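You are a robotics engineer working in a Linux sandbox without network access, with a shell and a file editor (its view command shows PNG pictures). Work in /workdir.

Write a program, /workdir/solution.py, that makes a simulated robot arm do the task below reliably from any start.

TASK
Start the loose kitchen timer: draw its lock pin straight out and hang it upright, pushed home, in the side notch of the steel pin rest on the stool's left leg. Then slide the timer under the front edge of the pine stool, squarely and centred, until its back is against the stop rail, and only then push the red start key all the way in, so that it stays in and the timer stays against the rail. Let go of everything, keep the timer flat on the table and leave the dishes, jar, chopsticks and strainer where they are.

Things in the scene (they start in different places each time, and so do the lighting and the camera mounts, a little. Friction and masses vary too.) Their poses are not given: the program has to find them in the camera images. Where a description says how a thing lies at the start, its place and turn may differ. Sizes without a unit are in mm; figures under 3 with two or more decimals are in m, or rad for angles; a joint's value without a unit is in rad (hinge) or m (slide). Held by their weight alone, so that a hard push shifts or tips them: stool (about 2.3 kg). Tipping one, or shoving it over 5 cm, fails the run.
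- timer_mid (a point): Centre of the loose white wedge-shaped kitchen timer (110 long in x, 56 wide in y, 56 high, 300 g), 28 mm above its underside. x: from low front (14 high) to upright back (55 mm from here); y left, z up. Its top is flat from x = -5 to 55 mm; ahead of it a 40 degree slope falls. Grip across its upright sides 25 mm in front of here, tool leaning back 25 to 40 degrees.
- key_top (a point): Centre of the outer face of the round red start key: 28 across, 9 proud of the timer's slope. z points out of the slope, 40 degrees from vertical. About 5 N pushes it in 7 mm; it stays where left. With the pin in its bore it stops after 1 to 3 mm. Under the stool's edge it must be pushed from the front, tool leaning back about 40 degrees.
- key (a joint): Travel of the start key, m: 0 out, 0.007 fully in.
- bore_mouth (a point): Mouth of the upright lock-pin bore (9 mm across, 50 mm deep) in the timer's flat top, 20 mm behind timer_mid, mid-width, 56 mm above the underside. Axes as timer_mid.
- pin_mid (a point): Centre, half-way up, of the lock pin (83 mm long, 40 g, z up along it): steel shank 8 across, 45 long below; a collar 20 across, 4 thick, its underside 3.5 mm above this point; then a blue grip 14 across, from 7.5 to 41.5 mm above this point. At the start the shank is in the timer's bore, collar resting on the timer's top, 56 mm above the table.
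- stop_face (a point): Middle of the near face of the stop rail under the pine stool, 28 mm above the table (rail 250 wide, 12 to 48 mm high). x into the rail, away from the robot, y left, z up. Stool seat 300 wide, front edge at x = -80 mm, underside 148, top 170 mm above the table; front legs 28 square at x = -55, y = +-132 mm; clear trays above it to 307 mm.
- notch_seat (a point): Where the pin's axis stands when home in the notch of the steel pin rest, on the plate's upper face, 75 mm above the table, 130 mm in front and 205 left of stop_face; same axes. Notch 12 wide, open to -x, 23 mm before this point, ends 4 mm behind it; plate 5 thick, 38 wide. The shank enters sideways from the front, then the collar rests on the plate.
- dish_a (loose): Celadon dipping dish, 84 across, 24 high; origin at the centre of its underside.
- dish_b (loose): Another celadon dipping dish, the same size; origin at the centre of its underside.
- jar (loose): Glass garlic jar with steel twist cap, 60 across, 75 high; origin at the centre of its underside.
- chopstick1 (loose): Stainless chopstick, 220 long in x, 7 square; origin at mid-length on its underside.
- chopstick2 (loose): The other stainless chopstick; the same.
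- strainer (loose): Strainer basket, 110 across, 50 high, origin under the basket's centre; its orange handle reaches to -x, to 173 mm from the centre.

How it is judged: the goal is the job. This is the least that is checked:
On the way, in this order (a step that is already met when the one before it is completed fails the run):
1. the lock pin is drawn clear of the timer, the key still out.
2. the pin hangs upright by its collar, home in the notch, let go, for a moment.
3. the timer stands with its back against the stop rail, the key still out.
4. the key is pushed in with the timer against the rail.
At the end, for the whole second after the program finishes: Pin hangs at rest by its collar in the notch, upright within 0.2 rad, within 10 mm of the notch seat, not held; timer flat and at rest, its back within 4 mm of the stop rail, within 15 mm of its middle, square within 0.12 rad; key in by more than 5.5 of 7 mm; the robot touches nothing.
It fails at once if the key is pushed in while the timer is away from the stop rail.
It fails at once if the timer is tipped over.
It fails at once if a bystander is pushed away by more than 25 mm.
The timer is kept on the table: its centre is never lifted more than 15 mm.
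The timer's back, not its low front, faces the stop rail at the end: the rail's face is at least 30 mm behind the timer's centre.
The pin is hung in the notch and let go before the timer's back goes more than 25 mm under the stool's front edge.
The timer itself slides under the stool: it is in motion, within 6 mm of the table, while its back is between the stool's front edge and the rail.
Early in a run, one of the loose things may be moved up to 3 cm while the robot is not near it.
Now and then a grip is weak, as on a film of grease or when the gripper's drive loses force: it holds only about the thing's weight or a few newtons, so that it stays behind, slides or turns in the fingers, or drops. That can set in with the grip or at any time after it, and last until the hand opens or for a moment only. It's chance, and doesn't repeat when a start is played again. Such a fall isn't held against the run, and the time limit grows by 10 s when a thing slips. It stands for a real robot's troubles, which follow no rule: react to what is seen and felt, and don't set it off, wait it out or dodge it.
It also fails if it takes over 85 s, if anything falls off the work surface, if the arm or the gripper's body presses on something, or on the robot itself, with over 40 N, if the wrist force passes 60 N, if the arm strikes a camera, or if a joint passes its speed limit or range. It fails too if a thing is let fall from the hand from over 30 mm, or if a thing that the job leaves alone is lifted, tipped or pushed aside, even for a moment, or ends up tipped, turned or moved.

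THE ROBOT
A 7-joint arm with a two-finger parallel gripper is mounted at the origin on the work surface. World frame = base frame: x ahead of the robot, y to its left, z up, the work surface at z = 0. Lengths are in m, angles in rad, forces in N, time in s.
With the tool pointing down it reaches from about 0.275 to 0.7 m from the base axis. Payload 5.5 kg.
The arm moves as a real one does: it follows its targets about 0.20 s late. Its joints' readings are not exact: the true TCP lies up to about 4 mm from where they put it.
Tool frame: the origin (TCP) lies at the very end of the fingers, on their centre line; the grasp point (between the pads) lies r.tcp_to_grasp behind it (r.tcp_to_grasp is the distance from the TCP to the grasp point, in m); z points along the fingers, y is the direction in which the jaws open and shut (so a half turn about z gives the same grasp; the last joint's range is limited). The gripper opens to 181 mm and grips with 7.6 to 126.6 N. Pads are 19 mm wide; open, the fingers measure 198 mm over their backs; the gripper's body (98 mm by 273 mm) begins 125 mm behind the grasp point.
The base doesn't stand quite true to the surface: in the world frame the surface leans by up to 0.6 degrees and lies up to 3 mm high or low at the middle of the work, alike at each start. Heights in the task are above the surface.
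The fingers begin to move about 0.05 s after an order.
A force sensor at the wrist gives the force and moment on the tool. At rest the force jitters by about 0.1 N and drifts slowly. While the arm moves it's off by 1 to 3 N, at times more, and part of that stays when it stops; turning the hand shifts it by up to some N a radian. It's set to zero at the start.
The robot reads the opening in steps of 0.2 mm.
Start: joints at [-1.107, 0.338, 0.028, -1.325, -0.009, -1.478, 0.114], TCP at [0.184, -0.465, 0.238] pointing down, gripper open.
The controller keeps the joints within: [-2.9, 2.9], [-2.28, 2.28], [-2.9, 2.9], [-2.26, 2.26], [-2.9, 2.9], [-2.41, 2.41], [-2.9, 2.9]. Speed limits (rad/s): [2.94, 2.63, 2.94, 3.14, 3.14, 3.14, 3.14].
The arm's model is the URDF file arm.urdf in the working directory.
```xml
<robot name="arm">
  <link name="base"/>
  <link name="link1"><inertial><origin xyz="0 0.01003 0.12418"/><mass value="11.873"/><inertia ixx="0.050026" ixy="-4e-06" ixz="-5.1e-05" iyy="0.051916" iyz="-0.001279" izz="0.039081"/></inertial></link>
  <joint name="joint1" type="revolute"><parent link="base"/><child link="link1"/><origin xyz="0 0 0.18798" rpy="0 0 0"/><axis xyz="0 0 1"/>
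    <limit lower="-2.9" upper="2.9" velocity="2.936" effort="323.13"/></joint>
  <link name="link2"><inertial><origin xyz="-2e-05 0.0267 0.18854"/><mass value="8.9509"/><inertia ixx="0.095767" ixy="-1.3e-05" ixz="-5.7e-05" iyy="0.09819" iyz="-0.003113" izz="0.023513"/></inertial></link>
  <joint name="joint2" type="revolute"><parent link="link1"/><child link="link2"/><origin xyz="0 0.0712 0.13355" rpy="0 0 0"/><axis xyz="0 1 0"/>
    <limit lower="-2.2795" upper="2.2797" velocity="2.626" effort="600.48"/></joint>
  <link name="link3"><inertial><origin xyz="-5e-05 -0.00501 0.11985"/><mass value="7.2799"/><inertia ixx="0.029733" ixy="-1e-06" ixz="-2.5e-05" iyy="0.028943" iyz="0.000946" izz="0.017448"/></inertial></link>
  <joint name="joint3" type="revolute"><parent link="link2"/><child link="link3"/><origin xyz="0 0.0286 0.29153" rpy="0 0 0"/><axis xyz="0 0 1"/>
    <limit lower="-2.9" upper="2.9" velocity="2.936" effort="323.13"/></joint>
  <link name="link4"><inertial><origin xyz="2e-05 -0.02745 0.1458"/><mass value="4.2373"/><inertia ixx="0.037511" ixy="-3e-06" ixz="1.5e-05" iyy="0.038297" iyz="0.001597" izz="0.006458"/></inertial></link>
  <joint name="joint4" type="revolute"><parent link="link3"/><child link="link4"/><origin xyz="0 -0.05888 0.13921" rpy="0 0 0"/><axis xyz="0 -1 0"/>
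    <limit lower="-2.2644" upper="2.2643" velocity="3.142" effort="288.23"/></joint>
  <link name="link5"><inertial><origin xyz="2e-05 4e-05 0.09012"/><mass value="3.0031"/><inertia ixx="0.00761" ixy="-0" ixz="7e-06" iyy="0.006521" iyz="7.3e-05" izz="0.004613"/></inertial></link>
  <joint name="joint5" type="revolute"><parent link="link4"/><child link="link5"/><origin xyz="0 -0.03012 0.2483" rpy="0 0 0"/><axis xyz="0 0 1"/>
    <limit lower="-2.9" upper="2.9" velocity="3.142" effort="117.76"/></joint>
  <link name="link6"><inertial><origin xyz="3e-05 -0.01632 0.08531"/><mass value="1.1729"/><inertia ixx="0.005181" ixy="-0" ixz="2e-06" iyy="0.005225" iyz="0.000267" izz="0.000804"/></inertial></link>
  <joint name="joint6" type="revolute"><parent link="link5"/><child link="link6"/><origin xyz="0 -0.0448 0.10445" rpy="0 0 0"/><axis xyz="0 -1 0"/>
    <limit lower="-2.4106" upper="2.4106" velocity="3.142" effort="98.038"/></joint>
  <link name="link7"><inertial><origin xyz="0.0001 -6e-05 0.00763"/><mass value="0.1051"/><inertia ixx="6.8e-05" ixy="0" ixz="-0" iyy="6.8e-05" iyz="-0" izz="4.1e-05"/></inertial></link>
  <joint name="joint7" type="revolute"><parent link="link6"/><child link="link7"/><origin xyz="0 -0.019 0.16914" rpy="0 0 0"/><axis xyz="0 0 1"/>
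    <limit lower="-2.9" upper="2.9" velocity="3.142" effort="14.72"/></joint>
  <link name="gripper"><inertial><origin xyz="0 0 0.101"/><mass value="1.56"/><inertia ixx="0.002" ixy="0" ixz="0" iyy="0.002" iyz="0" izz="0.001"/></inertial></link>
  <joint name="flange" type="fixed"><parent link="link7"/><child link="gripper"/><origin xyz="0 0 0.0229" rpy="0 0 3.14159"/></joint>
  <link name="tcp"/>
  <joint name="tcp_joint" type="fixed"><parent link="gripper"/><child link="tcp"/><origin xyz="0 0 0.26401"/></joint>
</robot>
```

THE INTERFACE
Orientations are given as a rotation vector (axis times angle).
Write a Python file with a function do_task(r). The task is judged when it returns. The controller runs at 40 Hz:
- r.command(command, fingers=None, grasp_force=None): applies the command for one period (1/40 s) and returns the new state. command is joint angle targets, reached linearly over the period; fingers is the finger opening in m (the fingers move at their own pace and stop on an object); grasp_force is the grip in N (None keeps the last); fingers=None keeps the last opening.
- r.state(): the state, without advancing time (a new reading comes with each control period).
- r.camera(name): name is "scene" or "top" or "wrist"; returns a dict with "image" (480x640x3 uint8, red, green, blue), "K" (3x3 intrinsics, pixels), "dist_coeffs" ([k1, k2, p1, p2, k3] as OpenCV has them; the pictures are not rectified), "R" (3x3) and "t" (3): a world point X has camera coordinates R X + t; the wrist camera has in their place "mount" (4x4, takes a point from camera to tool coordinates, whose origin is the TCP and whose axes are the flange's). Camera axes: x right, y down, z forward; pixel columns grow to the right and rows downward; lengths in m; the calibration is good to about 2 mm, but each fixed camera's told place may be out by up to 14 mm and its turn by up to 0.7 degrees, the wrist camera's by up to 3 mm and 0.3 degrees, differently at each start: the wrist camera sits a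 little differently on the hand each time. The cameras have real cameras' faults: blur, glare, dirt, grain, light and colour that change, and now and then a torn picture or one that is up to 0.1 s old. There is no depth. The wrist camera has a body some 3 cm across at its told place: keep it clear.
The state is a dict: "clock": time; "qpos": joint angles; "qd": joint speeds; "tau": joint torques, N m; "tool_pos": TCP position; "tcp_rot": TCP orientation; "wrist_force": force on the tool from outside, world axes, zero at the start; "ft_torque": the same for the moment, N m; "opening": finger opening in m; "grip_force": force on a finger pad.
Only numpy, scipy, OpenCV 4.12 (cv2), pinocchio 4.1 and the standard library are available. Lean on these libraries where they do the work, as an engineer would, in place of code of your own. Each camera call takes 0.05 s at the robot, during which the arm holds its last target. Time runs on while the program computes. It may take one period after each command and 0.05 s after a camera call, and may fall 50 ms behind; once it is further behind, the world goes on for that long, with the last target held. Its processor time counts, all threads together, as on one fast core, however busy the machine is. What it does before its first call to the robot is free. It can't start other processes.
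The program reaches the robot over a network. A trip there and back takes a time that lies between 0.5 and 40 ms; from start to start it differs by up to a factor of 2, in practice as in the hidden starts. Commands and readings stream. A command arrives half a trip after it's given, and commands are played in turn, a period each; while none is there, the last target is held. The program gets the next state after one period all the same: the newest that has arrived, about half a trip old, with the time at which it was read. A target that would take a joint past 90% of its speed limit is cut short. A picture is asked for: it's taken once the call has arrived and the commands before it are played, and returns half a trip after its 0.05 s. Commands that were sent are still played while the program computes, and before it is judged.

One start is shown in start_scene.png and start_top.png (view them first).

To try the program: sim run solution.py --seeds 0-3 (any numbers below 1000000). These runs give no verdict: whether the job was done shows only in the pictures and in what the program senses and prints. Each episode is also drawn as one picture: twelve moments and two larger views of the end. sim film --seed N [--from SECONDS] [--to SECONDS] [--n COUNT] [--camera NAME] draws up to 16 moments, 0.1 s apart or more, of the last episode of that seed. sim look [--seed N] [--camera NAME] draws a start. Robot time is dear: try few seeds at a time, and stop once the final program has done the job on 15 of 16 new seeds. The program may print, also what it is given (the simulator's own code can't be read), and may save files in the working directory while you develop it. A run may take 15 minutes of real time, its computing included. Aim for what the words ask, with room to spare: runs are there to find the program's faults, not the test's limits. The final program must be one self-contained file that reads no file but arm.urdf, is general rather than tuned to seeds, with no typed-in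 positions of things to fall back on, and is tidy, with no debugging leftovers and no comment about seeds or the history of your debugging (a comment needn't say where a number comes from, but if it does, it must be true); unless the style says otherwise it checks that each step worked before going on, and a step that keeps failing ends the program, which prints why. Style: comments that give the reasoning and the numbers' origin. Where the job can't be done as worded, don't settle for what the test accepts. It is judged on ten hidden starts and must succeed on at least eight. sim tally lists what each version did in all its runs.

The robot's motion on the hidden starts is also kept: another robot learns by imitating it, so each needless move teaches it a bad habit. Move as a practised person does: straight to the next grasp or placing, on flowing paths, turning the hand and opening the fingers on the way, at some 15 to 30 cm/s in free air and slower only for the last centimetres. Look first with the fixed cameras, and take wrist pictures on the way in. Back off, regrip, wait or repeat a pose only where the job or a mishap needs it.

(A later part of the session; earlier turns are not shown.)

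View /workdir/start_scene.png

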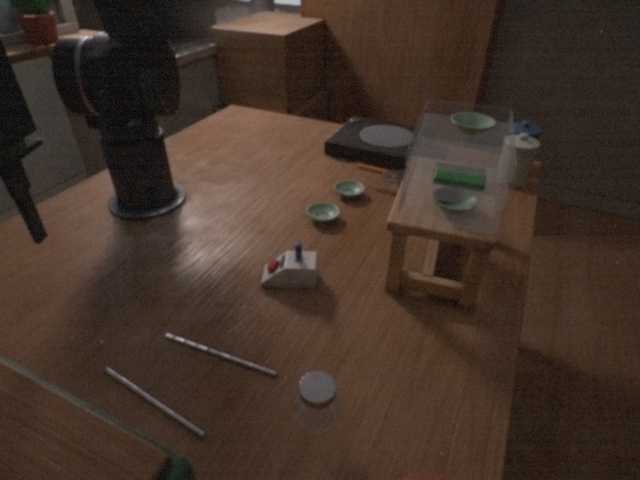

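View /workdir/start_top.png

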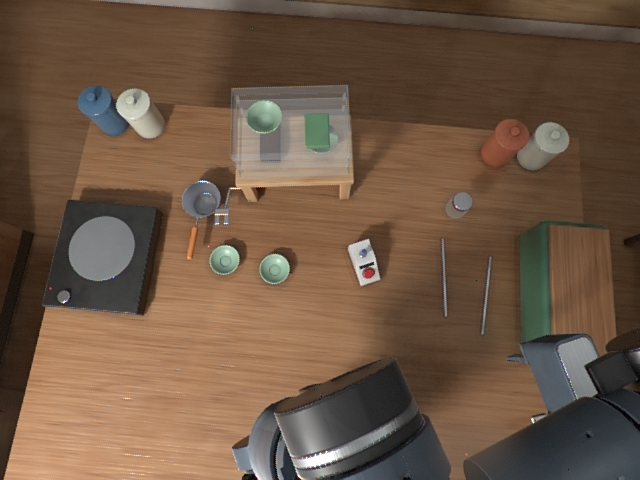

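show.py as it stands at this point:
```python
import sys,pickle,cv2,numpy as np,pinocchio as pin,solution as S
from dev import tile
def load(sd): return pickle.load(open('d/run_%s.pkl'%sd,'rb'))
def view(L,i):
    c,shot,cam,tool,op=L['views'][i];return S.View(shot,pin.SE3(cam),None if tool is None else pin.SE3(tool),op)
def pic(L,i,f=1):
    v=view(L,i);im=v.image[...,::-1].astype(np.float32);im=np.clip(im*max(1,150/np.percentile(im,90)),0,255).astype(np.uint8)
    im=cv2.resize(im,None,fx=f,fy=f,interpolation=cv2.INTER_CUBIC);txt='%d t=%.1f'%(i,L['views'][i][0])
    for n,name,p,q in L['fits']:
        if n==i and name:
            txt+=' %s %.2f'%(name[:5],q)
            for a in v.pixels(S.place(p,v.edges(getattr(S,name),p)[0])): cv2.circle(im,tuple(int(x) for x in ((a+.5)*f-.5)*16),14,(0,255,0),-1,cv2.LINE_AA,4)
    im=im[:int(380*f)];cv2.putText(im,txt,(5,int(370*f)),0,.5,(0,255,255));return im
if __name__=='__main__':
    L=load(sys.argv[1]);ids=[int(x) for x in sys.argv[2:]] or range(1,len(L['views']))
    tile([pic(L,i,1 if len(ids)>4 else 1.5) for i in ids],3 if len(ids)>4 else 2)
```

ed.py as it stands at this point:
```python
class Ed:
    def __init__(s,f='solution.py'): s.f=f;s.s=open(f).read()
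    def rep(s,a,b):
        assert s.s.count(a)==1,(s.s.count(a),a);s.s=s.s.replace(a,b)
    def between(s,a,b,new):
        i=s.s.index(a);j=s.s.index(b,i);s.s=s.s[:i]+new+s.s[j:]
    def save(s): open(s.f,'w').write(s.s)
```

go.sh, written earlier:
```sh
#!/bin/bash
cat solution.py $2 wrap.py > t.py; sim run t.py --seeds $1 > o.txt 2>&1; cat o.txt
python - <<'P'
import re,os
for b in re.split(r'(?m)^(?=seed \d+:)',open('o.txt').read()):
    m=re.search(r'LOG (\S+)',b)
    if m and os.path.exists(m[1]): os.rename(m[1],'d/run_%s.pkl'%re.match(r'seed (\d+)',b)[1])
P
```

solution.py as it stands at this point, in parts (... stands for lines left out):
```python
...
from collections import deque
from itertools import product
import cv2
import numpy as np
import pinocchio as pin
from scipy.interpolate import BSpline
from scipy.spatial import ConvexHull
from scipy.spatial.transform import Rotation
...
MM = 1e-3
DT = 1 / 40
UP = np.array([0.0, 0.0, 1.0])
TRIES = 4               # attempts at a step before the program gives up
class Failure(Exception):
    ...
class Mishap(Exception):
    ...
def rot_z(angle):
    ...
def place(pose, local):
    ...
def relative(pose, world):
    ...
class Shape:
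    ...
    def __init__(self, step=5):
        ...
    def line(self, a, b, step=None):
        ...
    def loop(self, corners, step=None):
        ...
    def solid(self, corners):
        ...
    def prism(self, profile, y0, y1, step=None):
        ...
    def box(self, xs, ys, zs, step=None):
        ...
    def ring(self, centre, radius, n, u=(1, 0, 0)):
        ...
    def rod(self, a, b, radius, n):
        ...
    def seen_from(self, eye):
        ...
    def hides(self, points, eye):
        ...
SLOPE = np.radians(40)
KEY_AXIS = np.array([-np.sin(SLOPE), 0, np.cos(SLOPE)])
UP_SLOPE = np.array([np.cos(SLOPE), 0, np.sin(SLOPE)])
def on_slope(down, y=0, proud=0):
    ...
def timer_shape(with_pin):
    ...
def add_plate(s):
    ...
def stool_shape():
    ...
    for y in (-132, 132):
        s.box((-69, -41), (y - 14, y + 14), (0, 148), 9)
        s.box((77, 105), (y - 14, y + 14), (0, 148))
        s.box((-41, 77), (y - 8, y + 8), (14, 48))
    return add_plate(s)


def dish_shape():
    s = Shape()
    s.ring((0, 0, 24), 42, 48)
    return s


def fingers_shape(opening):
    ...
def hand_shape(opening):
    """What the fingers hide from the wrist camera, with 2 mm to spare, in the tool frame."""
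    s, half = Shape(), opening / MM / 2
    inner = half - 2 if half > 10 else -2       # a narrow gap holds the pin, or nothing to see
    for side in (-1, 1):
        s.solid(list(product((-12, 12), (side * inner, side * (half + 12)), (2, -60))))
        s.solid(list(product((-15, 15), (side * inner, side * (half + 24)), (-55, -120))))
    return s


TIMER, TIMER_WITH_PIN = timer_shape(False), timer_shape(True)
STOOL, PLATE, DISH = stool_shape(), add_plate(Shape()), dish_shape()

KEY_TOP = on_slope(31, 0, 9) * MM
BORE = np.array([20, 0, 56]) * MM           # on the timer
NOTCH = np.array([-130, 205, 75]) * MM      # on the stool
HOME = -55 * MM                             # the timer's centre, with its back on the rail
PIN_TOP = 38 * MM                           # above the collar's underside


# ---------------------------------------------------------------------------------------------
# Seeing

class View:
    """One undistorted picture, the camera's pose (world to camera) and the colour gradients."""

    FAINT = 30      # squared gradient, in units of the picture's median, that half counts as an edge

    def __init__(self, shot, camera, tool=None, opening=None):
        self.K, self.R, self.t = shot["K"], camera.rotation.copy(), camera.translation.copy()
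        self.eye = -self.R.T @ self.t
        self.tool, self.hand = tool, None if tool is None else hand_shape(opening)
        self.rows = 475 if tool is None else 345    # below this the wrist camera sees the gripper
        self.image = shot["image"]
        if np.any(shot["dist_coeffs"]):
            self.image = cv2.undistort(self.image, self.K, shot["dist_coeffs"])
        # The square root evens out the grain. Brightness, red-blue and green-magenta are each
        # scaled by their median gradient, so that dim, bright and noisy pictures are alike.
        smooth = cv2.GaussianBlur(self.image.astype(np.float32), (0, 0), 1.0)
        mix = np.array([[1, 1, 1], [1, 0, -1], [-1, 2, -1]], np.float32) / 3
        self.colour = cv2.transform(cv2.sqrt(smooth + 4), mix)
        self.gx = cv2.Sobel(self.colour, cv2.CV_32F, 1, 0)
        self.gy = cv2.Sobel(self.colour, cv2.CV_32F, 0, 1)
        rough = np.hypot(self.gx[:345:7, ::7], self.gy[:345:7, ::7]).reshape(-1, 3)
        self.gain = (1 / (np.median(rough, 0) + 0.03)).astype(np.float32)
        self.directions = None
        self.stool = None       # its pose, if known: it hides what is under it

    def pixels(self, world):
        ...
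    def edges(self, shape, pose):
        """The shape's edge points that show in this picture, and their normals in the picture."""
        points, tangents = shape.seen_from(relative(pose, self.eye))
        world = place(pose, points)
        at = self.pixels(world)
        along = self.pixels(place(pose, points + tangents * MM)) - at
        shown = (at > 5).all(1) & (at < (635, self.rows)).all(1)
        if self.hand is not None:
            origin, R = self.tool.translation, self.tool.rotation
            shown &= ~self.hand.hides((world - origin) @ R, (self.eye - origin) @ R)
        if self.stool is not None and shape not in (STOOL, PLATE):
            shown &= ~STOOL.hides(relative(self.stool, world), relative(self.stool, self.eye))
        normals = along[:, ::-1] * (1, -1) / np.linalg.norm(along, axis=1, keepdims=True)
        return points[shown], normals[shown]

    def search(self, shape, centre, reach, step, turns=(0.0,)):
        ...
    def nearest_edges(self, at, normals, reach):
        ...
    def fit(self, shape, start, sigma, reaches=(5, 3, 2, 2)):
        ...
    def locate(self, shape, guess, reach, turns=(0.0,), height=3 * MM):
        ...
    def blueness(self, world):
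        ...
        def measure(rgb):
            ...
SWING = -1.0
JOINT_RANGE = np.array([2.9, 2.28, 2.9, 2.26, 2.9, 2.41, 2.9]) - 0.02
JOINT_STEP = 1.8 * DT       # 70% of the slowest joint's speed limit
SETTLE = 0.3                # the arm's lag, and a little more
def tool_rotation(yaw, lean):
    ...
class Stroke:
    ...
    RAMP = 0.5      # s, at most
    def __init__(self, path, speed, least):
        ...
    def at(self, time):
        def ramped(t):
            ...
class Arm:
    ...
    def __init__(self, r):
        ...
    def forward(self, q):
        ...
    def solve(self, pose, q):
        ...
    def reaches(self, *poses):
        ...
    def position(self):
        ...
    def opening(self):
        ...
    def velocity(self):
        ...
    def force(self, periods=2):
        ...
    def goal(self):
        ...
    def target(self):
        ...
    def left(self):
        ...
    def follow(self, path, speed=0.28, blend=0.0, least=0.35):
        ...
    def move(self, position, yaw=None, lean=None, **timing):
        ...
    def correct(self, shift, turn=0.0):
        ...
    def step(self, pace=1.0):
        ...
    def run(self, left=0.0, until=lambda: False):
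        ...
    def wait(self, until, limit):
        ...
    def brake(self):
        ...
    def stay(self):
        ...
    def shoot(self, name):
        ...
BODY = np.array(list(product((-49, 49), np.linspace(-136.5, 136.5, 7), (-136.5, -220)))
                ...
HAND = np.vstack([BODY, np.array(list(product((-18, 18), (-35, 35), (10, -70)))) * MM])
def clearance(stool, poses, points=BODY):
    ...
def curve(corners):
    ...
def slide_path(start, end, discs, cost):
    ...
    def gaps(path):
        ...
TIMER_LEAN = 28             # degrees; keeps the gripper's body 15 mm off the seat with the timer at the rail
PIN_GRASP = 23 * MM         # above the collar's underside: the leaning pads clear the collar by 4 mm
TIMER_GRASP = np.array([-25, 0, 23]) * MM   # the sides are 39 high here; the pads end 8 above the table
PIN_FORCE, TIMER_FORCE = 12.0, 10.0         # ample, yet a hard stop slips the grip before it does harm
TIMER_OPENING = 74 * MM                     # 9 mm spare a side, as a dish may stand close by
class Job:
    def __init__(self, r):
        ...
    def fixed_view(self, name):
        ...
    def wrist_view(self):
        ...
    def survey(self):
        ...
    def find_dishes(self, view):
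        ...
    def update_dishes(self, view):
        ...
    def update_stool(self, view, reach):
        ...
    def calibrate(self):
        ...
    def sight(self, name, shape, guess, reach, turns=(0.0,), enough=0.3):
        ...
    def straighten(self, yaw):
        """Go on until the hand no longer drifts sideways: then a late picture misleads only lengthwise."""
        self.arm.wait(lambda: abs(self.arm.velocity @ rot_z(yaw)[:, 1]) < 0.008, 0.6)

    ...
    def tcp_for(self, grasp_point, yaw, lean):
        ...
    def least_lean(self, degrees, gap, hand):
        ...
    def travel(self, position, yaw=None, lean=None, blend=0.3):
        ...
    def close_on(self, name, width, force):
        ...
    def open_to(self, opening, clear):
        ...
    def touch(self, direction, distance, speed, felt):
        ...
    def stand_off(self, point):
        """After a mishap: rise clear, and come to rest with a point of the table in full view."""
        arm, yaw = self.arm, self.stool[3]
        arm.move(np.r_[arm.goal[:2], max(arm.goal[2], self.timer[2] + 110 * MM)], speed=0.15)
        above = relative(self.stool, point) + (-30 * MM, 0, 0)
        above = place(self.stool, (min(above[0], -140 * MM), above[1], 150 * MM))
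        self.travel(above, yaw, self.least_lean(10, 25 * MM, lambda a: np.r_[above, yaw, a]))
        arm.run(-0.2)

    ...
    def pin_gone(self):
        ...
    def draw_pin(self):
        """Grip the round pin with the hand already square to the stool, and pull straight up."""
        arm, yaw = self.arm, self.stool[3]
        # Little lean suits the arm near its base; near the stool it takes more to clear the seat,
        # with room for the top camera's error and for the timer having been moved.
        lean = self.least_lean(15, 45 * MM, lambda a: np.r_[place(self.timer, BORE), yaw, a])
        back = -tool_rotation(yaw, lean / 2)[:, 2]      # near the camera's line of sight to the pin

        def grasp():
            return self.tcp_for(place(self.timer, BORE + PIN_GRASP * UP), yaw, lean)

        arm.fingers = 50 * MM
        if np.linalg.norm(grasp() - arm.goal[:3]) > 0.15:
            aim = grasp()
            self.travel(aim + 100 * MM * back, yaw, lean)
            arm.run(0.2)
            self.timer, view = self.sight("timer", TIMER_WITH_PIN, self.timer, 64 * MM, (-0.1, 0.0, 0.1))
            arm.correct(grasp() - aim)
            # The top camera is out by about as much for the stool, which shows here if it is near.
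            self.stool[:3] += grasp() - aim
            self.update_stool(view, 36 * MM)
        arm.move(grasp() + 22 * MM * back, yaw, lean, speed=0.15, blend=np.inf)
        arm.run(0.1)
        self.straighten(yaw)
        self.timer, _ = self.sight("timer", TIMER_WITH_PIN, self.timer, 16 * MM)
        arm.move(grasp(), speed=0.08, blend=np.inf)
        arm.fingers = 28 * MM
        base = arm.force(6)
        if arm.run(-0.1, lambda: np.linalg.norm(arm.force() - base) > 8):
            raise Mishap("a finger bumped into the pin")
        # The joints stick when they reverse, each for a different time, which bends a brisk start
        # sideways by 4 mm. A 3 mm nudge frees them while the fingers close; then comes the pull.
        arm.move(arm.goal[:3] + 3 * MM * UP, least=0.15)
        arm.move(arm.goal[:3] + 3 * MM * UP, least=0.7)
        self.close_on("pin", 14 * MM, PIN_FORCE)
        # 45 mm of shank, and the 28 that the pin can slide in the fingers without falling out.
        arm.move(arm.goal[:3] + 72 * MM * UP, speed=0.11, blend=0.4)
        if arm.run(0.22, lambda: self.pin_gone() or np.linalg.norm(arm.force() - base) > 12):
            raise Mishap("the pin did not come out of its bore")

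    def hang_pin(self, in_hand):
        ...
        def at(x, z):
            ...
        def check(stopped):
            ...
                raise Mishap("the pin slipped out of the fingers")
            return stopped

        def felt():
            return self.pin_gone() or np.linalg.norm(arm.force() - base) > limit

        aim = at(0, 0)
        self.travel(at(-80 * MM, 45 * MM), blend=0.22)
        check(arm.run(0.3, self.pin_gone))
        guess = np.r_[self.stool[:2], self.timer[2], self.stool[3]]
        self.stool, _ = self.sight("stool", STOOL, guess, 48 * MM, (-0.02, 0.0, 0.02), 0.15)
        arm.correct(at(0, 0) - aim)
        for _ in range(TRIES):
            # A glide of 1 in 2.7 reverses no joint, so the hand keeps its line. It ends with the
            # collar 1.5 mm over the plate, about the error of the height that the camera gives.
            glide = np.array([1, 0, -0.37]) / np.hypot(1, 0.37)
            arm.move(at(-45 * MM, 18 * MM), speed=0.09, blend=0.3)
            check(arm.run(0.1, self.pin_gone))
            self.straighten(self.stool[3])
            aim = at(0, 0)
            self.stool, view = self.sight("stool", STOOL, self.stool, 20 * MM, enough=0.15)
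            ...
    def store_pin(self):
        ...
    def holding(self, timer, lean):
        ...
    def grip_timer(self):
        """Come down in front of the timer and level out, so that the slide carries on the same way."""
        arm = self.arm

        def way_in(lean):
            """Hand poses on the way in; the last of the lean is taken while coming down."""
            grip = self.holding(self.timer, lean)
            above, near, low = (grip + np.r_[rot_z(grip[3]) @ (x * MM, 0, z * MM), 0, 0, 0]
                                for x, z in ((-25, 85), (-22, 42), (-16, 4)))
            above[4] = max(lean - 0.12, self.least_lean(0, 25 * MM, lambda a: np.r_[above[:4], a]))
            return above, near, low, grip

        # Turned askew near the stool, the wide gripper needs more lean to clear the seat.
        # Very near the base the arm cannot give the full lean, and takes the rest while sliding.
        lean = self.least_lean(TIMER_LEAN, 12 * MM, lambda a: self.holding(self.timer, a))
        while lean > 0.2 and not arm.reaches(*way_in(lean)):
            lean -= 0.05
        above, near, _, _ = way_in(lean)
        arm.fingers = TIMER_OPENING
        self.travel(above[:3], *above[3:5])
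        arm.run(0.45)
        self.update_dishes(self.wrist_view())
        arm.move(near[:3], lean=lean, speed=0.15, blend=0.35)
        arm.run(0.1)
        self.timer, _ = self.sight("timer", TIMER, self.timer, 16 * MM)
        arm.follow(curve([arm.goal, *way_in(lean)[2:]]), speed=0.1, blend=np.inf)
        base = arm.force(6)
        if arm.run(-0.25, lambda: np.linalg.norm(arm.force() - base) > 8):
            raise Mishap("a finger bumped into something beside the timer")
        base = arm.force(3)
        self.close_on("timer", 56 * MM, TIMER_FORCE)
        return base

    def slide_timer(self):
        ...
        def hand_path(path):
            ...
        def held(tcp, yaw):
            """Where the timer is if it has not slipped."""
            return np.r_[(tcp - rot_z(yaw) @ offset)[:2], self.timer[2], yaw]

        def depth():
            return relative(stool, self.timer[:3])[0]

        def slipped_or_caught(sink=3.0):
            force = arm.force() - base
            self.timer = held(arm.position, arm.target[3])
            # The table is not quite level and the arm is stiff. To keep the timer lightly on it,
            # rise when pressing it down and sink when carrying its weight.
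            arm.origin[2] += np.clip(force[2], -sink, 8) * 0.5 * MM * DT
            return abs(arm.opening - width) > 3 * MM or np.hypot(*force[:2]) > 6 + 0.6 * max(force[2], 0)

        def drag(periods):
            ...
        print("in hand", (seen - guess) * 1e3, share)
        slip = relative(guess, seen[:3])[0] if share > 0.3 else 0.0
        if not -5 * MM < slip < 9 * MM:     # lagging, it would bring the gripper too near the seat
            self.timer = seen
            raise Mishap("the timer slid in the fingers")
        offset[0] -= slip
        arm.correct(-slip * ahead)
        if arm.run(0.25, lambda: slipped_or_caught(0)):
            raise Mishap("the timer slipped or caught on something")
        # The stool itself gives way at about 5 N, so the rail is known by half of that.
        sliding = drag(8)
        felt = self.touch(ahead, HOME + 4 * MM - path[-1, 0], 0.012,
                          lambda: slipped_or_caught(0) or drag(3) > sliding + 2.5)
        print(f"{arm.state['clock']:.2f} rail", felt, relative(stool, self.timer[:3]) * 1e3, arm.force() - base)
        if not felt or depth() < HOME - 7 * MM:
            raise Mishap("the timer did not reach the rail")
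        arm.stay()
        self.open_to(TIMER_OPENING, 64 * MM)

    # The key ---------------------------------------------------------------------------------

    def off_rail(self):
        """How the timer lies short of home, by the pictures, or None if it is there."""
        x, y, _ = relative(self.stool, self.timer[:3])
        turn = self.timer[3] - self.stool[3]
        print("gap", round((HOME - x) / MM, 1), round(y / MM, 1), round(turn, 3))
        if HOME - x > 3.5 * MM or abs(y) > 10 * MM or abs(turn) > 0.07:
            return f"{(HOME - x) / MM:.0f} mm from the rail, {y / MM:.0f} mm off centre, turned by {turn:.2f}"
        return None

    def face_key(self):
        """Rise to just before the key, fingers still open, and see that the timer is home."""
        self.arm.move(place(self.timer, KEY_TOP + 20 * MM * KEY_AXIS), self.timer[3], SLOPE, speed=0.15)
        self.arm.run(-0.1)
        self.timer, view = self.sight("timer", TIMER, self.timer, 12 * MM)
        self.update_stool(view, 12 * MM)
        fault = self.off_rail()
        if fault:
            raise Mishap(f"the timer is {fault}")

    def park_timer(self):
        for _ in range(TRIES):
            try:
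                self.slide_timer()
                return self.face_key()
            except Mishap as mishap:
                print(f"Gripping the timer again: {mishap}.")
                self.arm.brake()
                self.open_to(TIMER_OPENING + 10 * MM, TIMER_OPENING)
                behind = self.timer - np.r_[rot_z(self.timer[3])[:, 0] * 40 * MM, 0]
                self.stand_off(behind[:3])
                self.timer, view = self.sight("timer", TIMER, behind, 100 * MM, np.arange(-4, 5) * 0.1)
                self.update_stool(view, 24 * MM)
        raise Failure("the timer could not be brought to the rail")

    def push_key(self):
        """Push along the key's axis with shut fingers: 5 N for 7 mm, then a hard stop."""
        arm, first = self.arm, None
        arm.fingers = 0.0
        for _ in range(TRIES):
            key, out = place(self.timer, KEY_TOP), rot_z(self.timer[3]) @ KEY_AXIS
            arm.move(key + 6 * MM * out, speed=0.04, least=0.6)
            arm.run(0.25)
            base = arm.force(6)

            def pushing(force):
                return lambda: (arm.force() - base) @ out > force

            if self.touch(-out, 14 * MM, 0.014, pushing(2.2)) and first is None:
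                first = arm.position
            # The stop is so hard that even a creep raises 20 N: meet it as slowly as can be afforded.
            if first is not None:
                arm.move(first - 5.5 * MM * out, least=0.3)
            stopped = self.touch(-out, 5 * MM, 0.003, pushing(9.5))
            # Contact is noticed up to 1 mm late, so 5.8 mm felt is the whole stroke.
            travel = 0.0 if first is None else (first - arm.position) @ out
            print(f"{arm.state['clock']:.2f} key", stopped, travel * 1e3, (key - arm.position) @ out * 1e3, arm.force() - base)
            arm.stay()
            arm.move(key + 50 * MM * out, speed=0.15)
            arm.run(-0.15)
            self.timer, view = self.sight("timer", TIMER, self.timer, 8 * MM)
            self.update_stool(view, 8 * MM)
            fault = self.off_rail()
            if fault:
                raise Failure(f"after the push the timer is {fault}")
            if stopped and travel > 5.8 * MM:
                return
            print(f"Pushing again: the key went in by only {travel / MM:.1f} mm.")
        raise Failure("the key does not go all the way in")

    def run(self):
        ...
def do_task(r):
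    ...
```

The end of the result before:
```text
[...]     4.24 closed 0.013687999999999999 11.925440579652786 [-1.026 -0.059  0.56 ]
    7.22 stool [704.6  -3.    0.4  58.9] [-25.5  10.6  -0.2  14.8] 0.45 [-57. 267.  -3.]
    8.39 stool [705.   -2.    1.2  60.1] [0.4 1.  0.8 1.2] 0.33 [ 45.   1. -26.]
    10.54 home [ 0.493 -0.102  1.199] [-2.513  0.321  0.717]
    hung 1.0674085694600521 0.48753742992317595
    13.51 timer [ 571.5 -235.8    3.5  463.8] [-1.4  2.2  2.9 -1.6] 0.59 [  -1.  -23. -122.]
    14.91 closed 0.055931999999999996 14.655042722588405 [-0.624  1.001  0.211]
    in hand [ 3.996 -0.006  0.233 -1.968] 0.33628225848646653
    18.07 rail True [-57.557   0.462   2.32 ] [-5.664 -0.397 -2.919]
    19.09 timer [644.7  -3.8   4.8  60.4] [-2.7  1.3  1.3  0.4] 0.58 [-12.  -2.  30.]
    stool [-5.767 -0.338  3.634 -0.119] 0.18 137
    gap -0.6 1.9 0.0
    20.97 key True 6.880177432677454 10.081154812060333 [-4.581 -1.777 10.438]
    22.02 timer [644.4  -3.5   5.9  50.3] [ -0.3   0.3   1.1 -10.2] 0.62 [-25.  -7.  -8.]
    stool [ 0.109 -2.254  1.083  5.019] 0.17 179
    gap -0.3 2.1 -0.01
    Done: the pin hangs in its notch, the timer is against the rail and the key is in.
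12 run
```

```bash
cd /workdir; cat > b2.py <<'E'
import show,numpy as np,cv2,pinocchio as pin,solution as S,sys
np.set_printoptions(precision=1,suppress=True,linewidth=200)
init=S.View.__init__;G=[.5]
def ni(s,shot,camera,tool=None,opening=None):
    init(s,shot,camera,tool,opening)
    g=G[0]
    if g==.5: return
    lin=cv2.LUT(s.image,((np.arange(256)+4.)**g).astype(np.float32));sm=cv2.GaussianBlur(lin,(0,0),1.)
    sc=cv2.pow(cv2.blur(sm,(21,21)),.5/g-1)/(2*g)
    mix=np.array([[1,1,1],[1,0,-1],[-1,2,-1]],np.float32)/3
    s.gx=cv2.transform(cv2.Sobel(sm,cv2.CV_32F,1,0)*sc,mix);s.gy=cv2.transform(cv2.Sobel(sm,cv2.CV_32F,0,1)*sc,mix)
    rough=np.hypot(s.gx[:345:7,::7],s.gy[:345:7,::7]).reshape(-1,3);s.gain=(1/(np.median(rough,0)+.03)).astype(np.float32)
S.View.__init__=ni
Ls=[show.load(s) for s in (100,101,102,104,105,106,107,109,110,111,1,2,16)]
for g in (.5,1,1.6,2.2):
    G[0]=g;offs=[];Z=[];Q=[];ZS=[];gap=[]
    for L in Ls:
        shot=L['views'][0][1];told=pin.SE3(shot['mount']);v=S.View(shot,told.inverse());F=S.fingers_shape(.1808)
        off,q=v.fit(F,v.search(F,np.zeros(4),(.006,.006),.001)[0],(.003,.003,.003,.005));offs.append(np.r_[off*1e3,q*100]);mount=pin.SE3(S.rot_z(off[3]),off[:3]).actInv(told)
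        z=[];qq=[];zs=[];last={}
        for n,name,p,q in L['fits']:
            c,shot,cam,tool,op=L['views'][n]
            if tool is None or name not in('TIMER','TIMER_WITH_PIN','STOOL'): continue
            T=pin.SE3(tool);v=S.View(shot,(T*mount).inverse(),T,op);v.stool=[f[2] for f in L['fits'] if f[1]=='PLATE'][0]
            p2,q2=v.fit(getattr(S,name),p,(.01,.01,.03,.05));last[name]=p2
            (zs if name=='STOOL' else z).append((p2[2]*1e3,q2*100))
            if name=='STOOL' and c>14: gap.append(np.r_[S.relative(p2,last['TIMER'][:3])*1e3+(55,0,0)])
        Z.append(z[:2]+z[-4:]);ZS.append(zs[-4:])
    print('gamma',g,'mount',np.mean(offs,0),'\n timer z',np.mean(Z,0).T,np.std(Z,0)[:,0],'\n stool z',np.mean(ZS,0).T,np.std(ZS,0)[:,0],'gap',np.mean(gap,0),np.std(gap,0))
E
python b2.py; python show.py 108 9 10 11 12
```

View /workdir/d/m.png

```text
gamma 0.5 mount [-1.  -0.4 -0.9 -0.  82.8] 
 timer z [[10.   5.3  4.6  5.5  5.2  6.2]
 [63.5 56.3 69.7 57.2 54.6 60.9]] [2.2 2.1 2.9 1.2 0.9 1.3] 
 stool z [[ 2.6  4.9  3.1  3.4]
 [43.2 42.6 19.7 23.8]] [1.6 2.2 0.9 1.7] gap [-2.2  1.7  2.5] [1.2 1.5 1.6]
gamma 1 mount [-0.9 -0.4 -0.6  0.5 83.1] 
 timer z [[ 7.6  4.4  3.7  5.5  4.2  4.8]
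 [68.2 58.4 72.2 61.2 53.1 61. ]] [1.7 1.7 2.9 1.  0.5 0.9] 
 stool z [[ 2.6  4.5  3.6  3.9]
 [47.  46.3 19.6 23.6]] [1.2 1.6 0.8 1.7] gap [-1.2  1.5  0.8] [1.1 1.5 1.3]
gamma 1.6 mount [-0.9 -0.4 -0.4  0.8 78.8] 
 timer z [[ 6.   4.5  2.4  5.4  3.4  3.7]
 [69.4 57.9 71.3 58.2 51.  59.7]] [1.2 3.2 2.7 0.8 0.5 0.8] 
 stool z [[ 1.8  4.   3.8  4.1]
 [50.9 46.9 19.5 23.9]] [0.9 1.3 0.9 1.6] gap [-0.6  1.4 -0.4] [1.1 1.4 1.3]
gamma 2.2 mount [-0.8 -0.4 -0.2  0.6 69.1] 
 timer z [[ 4.7  4.   1.6  5.1  2.6  2.5]
 [67.3 55.7 67.3 55.7 49.5 57.3]] [1.3 3.5 2.7 0.8 0.4 0.7] 
 stool z [[ 1.4  3.6  3.9  4.2]
 [50.3 46.4 20.1 24.1]] [1.  1.  0.8 1. ] gap [-0.1  1.5 -1.5] [0.8 1.3 1. ]
```

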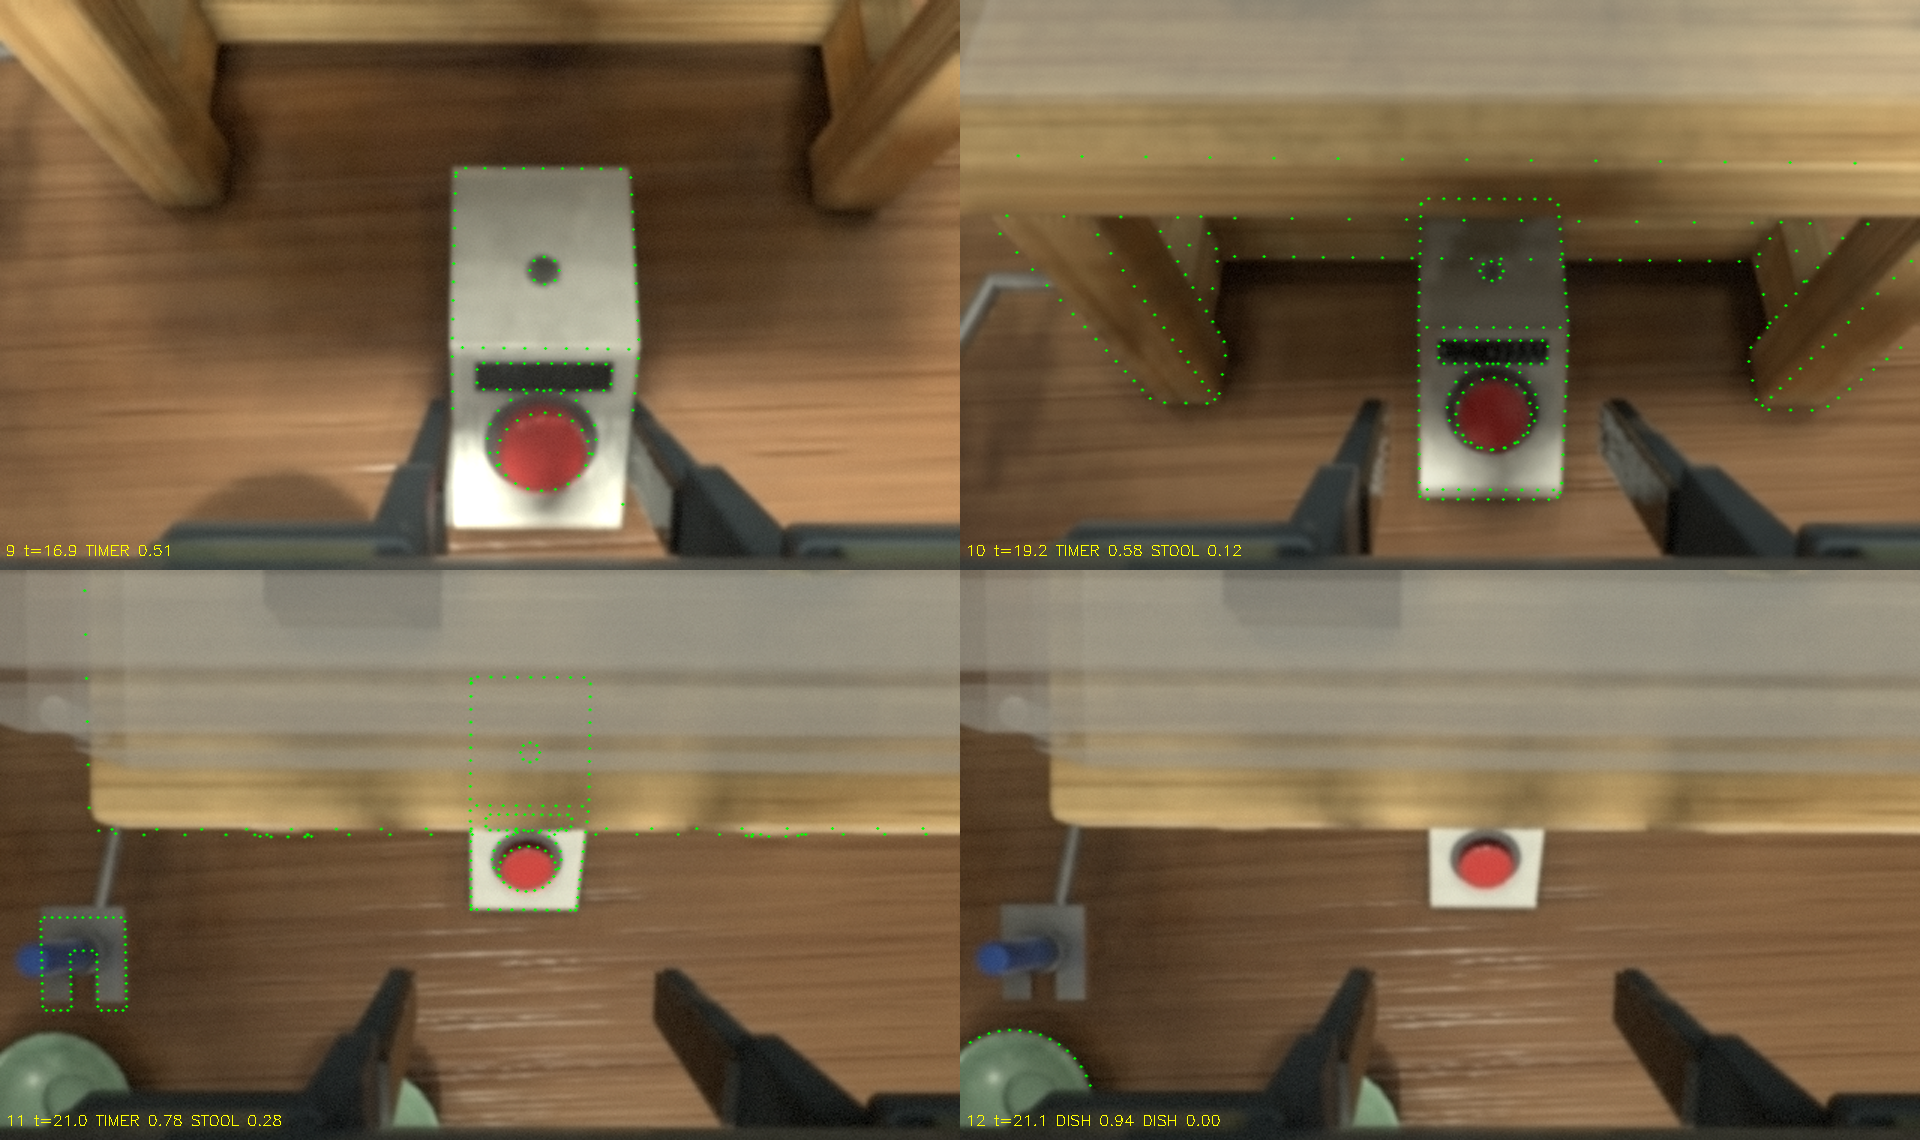

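```bash
cd /workdir; cat > b3.py <<'E'
import show,numpy as np,cv2,sys
seeds=sys.argv[1:];im=np.full((len(seeds)*220,1900,3),255,np.uint8)
for k,sd in enumerate(seeds):
    St=show.load(sd)['steps'];C=np.array([s['clock'] for s,q,f in St]);P=np.array([s['tool_pos'] for s,q,f in St]);F=np.array([s['wrist_force'] for s,q,f in St]);G=np.array([s['grip_force'] for s,q,f in St]);O=np.array([s['opening'] for s,q,f in St])
    i=np.argmax(G>5);j=i+np.argmax(P[i:,2]>P[i,2]+.045);held=(G>5)&(O>.05)
    print(sd,'pull dev %.1f'%(1e3*np.linalg.norm(P[i:j,:2]-P[i,:2],axis=1).max()),'F %.1f'%np.linalg.norm(F[i:j]-F[i],axis=1).max(),'slide fz',np.percentile(F[held,2],[5,50,95]).round(1),'z range %.1f'%(1e3*np.ptp(P[held,2])))
    V=np.linalg.norm(np.gradient(P,C,axis=0),axis=1);y0=k*220+180;cv2.line(im,(0,y0),(1900,y0),(200,200,200))
    for val,col in((V*500,(0,0,0)),(F[:,2]*5,(255,0,0)),(O*500,(0,160,0))): cv2.polylines(im,[np.c_[C*80,y0-val].astype(np.int32)],False,col,1,cv2.LINE_AA)
cv2.imwrite('d/m.png',im[:1320])
E
python b3.py 100 101 102 104 105 106 107 109 110 111
```

View /workdir/d/m.png

```text
100 pull dev 2.2 F 2.2 slide fz [-3.  -2.1 18.7] z range 3.5
101 pull dev 2.5 F 3.2 slide fz [-4.  -2.4 11. ] z range 1.1
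102 pull dev 2.7 F 1.7 slide fz [-3.9 -1.1  9.2] z range 1.8
104 pull dev 2.9 F 3.3 slide fz [-3.1 -1.6 10.6] z range 1.1
105 pull dev 2.3 F 3.2 slide fz [-4.4 -2.2  9.8] z range 2.1
106 pull dev 1.9 F 2.0 slide fz [-3.7 -2.4 11. ] z range 2.5
107 pull dev 2.0 F 2.0 slide fz [-3.3 -2.2 17.1] z range 3.3
109 pull dev 1.8 F 2.4 slide fz [-3.9 -2.   9.8] z range 1.8
110 pull dev 3.2 F 2.1 slide fz [-3.1 -0.4 12.5] z range 2.4
111 pull dev 2.3 F 2.3 slide fz [-4.3 -3.1 16.9] z range 3.3
```

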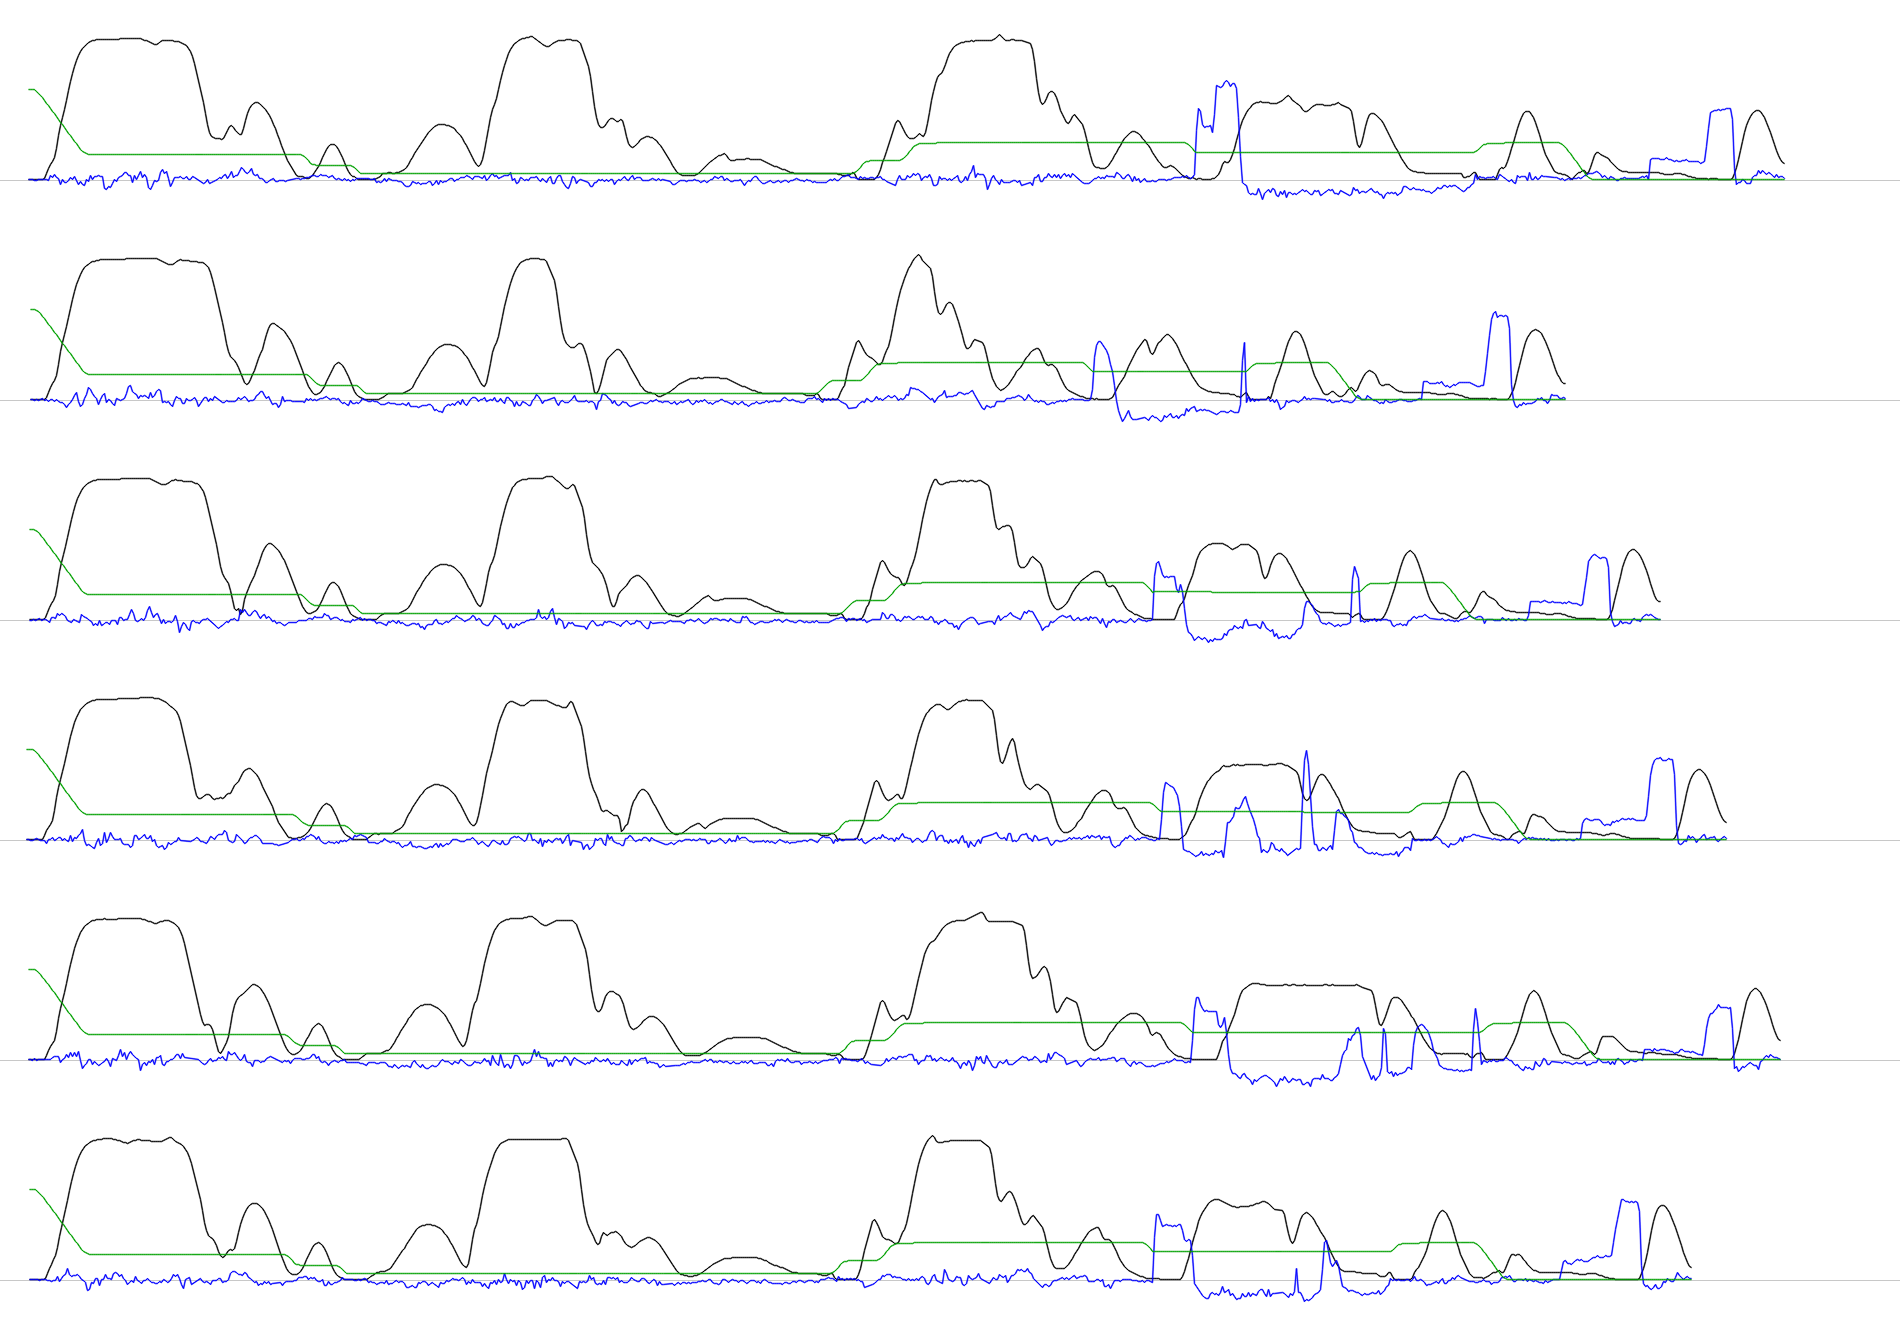

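```bash
cd /workdir; python - <<'E'
from ed import Ed
e=Ed()
e.between("        # The square root evens","        rough = ",'''        # Blur acts on light, not on pixel values: with the gamma left in, bright things look larger
        # and so nearer. Dividing by the surroundings evens out the grain. Brightness, red-blue and
        # green-magenta are each scaled by their median gradient, to make all lightings alike.
        light = cv2.GaussianBlur(cv2.LUT(self.image, self.LINEAR), (0, 0), 1.0)
        scale = cv2.pow(cv2.blur(light, (21, 21)), 0.5 / self.GAMMA - 1) / (2 * self.GAMMA)
        mix = np.array([[1, 1, 1], [1, 0, -1], [-1, 2, -1]], np.float32) / 3
        self.gx, self.gy = (cv2.transform(cv2.Sobel(light, cv2.CV_32F, dx, 1 - dx) * scale, mix) for dx in (1, 0))
''')
e.rep('''counts as an edge
''','''counts as an edge
    GAMMA = 1.8     # short of the usual 2.2, which would lose the edges in dark corners
    LINEAR = ((np.arange(256) + 4.0) ** GAMMA).astype(np.float32)
''')
e.rep('''def dish_shape():''','''def rail_shape():
    """The rail's lower edge on either side of the timer: it shows crisply from in front."""
    s = Shape()
    for side in (-1, 1):
        s.line((0, side * 40, 12), (0, side * 112, 12))
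    return s


def dish_shape():''')
e.rep("STOOL, PLATE, DISH = stool_shape(), add_plate(Shape()), dish_shape()","STOOL, PLATE, RAIL, DISH = stool_shape(), add_plate(Shape()), rail_shape(), dish_shape()")
e.rep("shape not in (STOOL, PLATE)","shape not in (STOOL, PLATE, RAIL)")
e.between("    def off_rail(self):","    def park_timer",'''    def off_rail(self):
        """Look how the timer lies: words for what is wrong, or None if it is home."""
        self.timer, view = self.sight("timer", TIMER, self.timer, 12 * MM)
        # Both in one picture and at one height, so that the camera's errors cancel in the gap.
        guess = np.r_[self.stool[:2], self.timer[2], self.stool[3]]
        stool, share = view.fit(RAIL, guess, (10 * MM, 0.1 * MM, 0.1 * MM, 0.02), (9, 4, 2))
        x, y, _ = relative(stool, self.timer[:3])
        gap, turn = HOME - x if share > 0.4 else 0.0, self.timer[3] - stool[3]
        print("gap", round(gap / MM, 1), round(y / MM, 1), round(turn, 3), round(share, 2))
        if gap > 3 * MM or abs(y) > 10 * MM or abs(turn) > 0.07:
            return f"{gap / MM:.0f} mm from the rail, {y / MM:.0f} mm off centre, turned by {turn:.2f}"
        return None

    def face_key(self):
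        """Rise to just before the key, fingers still open, and see that the timer is home."""
        self.arm.move(place(self.timer, KEY_TOP + 20 * MM * KEY_AXIS), self.timer[3], SLOPE, speed=0.15)
        self.arm.run(-0.1)
        fault = self.off_rail()
        if fault:
            raise Mishap(f"the timer is {fault}")

''')
e.rep('''            self.timer, view = self.sight("timer", TIMER, self.timer, 8 * MM)
            self.update_stool(view, 8 * MM)
''','')
e.rep("[:, 1]) < 0.008, 0.6)","[:, 1]) < 0.015, 0.6)")
# pin approach
e.rep('''            self.travel(aim + 100 * MM * back, yaw, lean)
            arm.run(0.2)''','''            self.travel(aim + 115 * MM * back, yaw, lean)
            arm.run(0.42)''')
e.rep('''        arm.move(grasp() + 22 * MM * back, yaw, lean, speed=0.15, blend=np.inf)
        arm.run(0.1)
''','''        arm.move(grasp() + 30 * MM * back, yaw, lean, speed=0.11, blend=np.inf)
        arm.run(0.4)
''')
e.rep('''self.timer, 16 * MM)
        arm.move(grasp(), speed=0.08, blend=np.inf)
        arm.fingers = 28 * MM
        base = arm.force(6)
        if arm.run(-0.1, lambda: np.linalg.norm(arm.force() - base) > 8):
''','''self.timer, 28 * MM)
        arm.correct(grasp() + 30 * MM * back - arm.goal[:3])
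        late = arm.left > 0.45      # a large correction has to end above the pin
        arm.move(grasp(), speed=0.07, blend=0.2 if late else np.inf)
        arm.run(0.35)
        arm.fingers = 28 * MM
        base = arm.force(6)
        if arm.run(-0.1, lambda: np.linalg.norm(arm.force() - base) > 8):
''')
e.rep("if arm.run(0.22, lambda: self.pin_gone()","if arm.run(0.35, lambda: self.pin_gone()")
e.rep('''        self.travel(at(-80 * MM, 45 * MM), blend=0.22)
        check(arm.run(0.3, self.pin_gone))''','''        self.travel(at(-105 * MM, 41 * MM), blend=0.35)
        check(arm.run(0.42, self.pin_gone))''')
e.rep('''speed=0.09, blend=0.3)
            check(arm.run(0.1, self.pin_gone))''','''speed=0.075, blend=0.45)
            check(arm.run(0.35, self.pin_gone))''')
e.rep('self.stool, 20 * MM, enough=0.15)','self.stool, 28 * MM, enough=0.15)')
e.rep('''        arm.move(near[:3], lean=lean, speed=0.15, blend=0.35)
        arm.run(0.1)''','''        arm.move(near[:3], lean=lean, speed=0.1, blend=0.45)
        arm.run(0.25)''')
e.rep("def slipped_or_caught(sink=3.0):","def slipped_or_caught(press=2.0, sink=5.0):")
e.rep("np.clip(force[2], -sink, 8) * 0.5 * MM * DT","np.clip(force[2] - press, -sink, 5) * 0.35 * MM * DT")
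e.s=e.s.replace("slipped_or_caught(0)","slipped_or_caught(0, 0)")
e.rep("sliding = drag(8)","sliding = min(drag(8), 2.0)")
e.rep('''        self.travel(above, yaw, self.least_lean(10, 25''','''        # Near the stool more lean lets the camera see under the seat.
        degrees = TIMER_LEAN if relative(self.stool, point)[0] > -130 * MM else 10
        self.travel(above, yaw, self.least_lean(degrees, 25''')
e.save()
E
cat > f_drop.py <<'E'

_F={}
def FAULT(s,f,g):
    if 'done' not in _F and .012<s['opening']<.016 and s['tool_pos'][2]>.135:
        _F.setdefault('t',s['clock'])
        if s['clock']>_F['t']+DROP_AFTER: _F['done']=s['clock']
    if 'done' in _F and s['clock']<_F['done']+.1: return .02,g
    return f,g
DROP_AFTER=0.8
_r0=Job.run
def _run(s):
    try: _r0(s)
    except Mishap as m:
        print(m);p=s.arm.position;s.arm.brake();s.arm.fingers=.1;s.stand_off(p)
        for i in range(4): s.wrist_view();s.arm.wait(lambda:False,.7)
Job.run=_run
E
./go.sh 100,101 f_drop.py | cut -c1-160 | grep -v -E 'mount|survey|dishes|path|LOG|printed|travel'
```

```text
seed 100: ran (12.2 s, 0.17 s of it while the program computed)
  peaks (forces smoothed over 0.04 s; joint_speed as a share of its limit): {'wrist_N': 2.19, 'joint_speed': 0.36}
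    2.26 timer [ 552.5 -137.2    2.3  457.6] [ 2.4 15.8  2.3  4.1] 0.73 [207. 181. -32.]
    stool [-0.963  0.039  0.012 -2.452] 0.2 68
    3.22 timer [ 552.6 -137.3    3.1  446.1] [  0.1  -0.1   0.8 -11.5] 0.66 [   9.   -1. -117.]
    4.39 closed 0.013687999999999999 11.996733695268631 [0.194 0.237 0.331]
    the pin slipped out of the fingers
seed 101: ran (12.17 s, 0.17 s of it while the program computed)
  peaks (forces smoothed over 0.04 s; joint_speed as a share of its limit): {'wrist_N': 2.78, 'joint_speed': 0.37}
    2.49 timer [ 549.1  -51.     0.9 -124.7] [-1.6 -1.1  0.8 13.1] 0.65 [187. 202. -27.]
    stool [ 0.723 -0.025  0.039  0.663] 0.32 100
    3.44 timer [ 548.8  -51.7    1.8 -139. ] [ -0.4  -0.7   1.  -14.4] 0.72 [   9.  -11. -116.]
    4.62 closed 0.013687999999999999 11.999665796756744 [-0.264 -0.341  0.265]
    6.72 stool [701.2 -24.8   2.6  35.2] [-24.    1.2   0.7  -0.7] 0.5 [-101.  263.  -22.]
    the pin slipped out of the fingers
seed 100 drawn, picture: /workdir/pics/film_52_100.png
seed 101 drawn, picture: /workdir/pics/film_52_101.png
2 run
```

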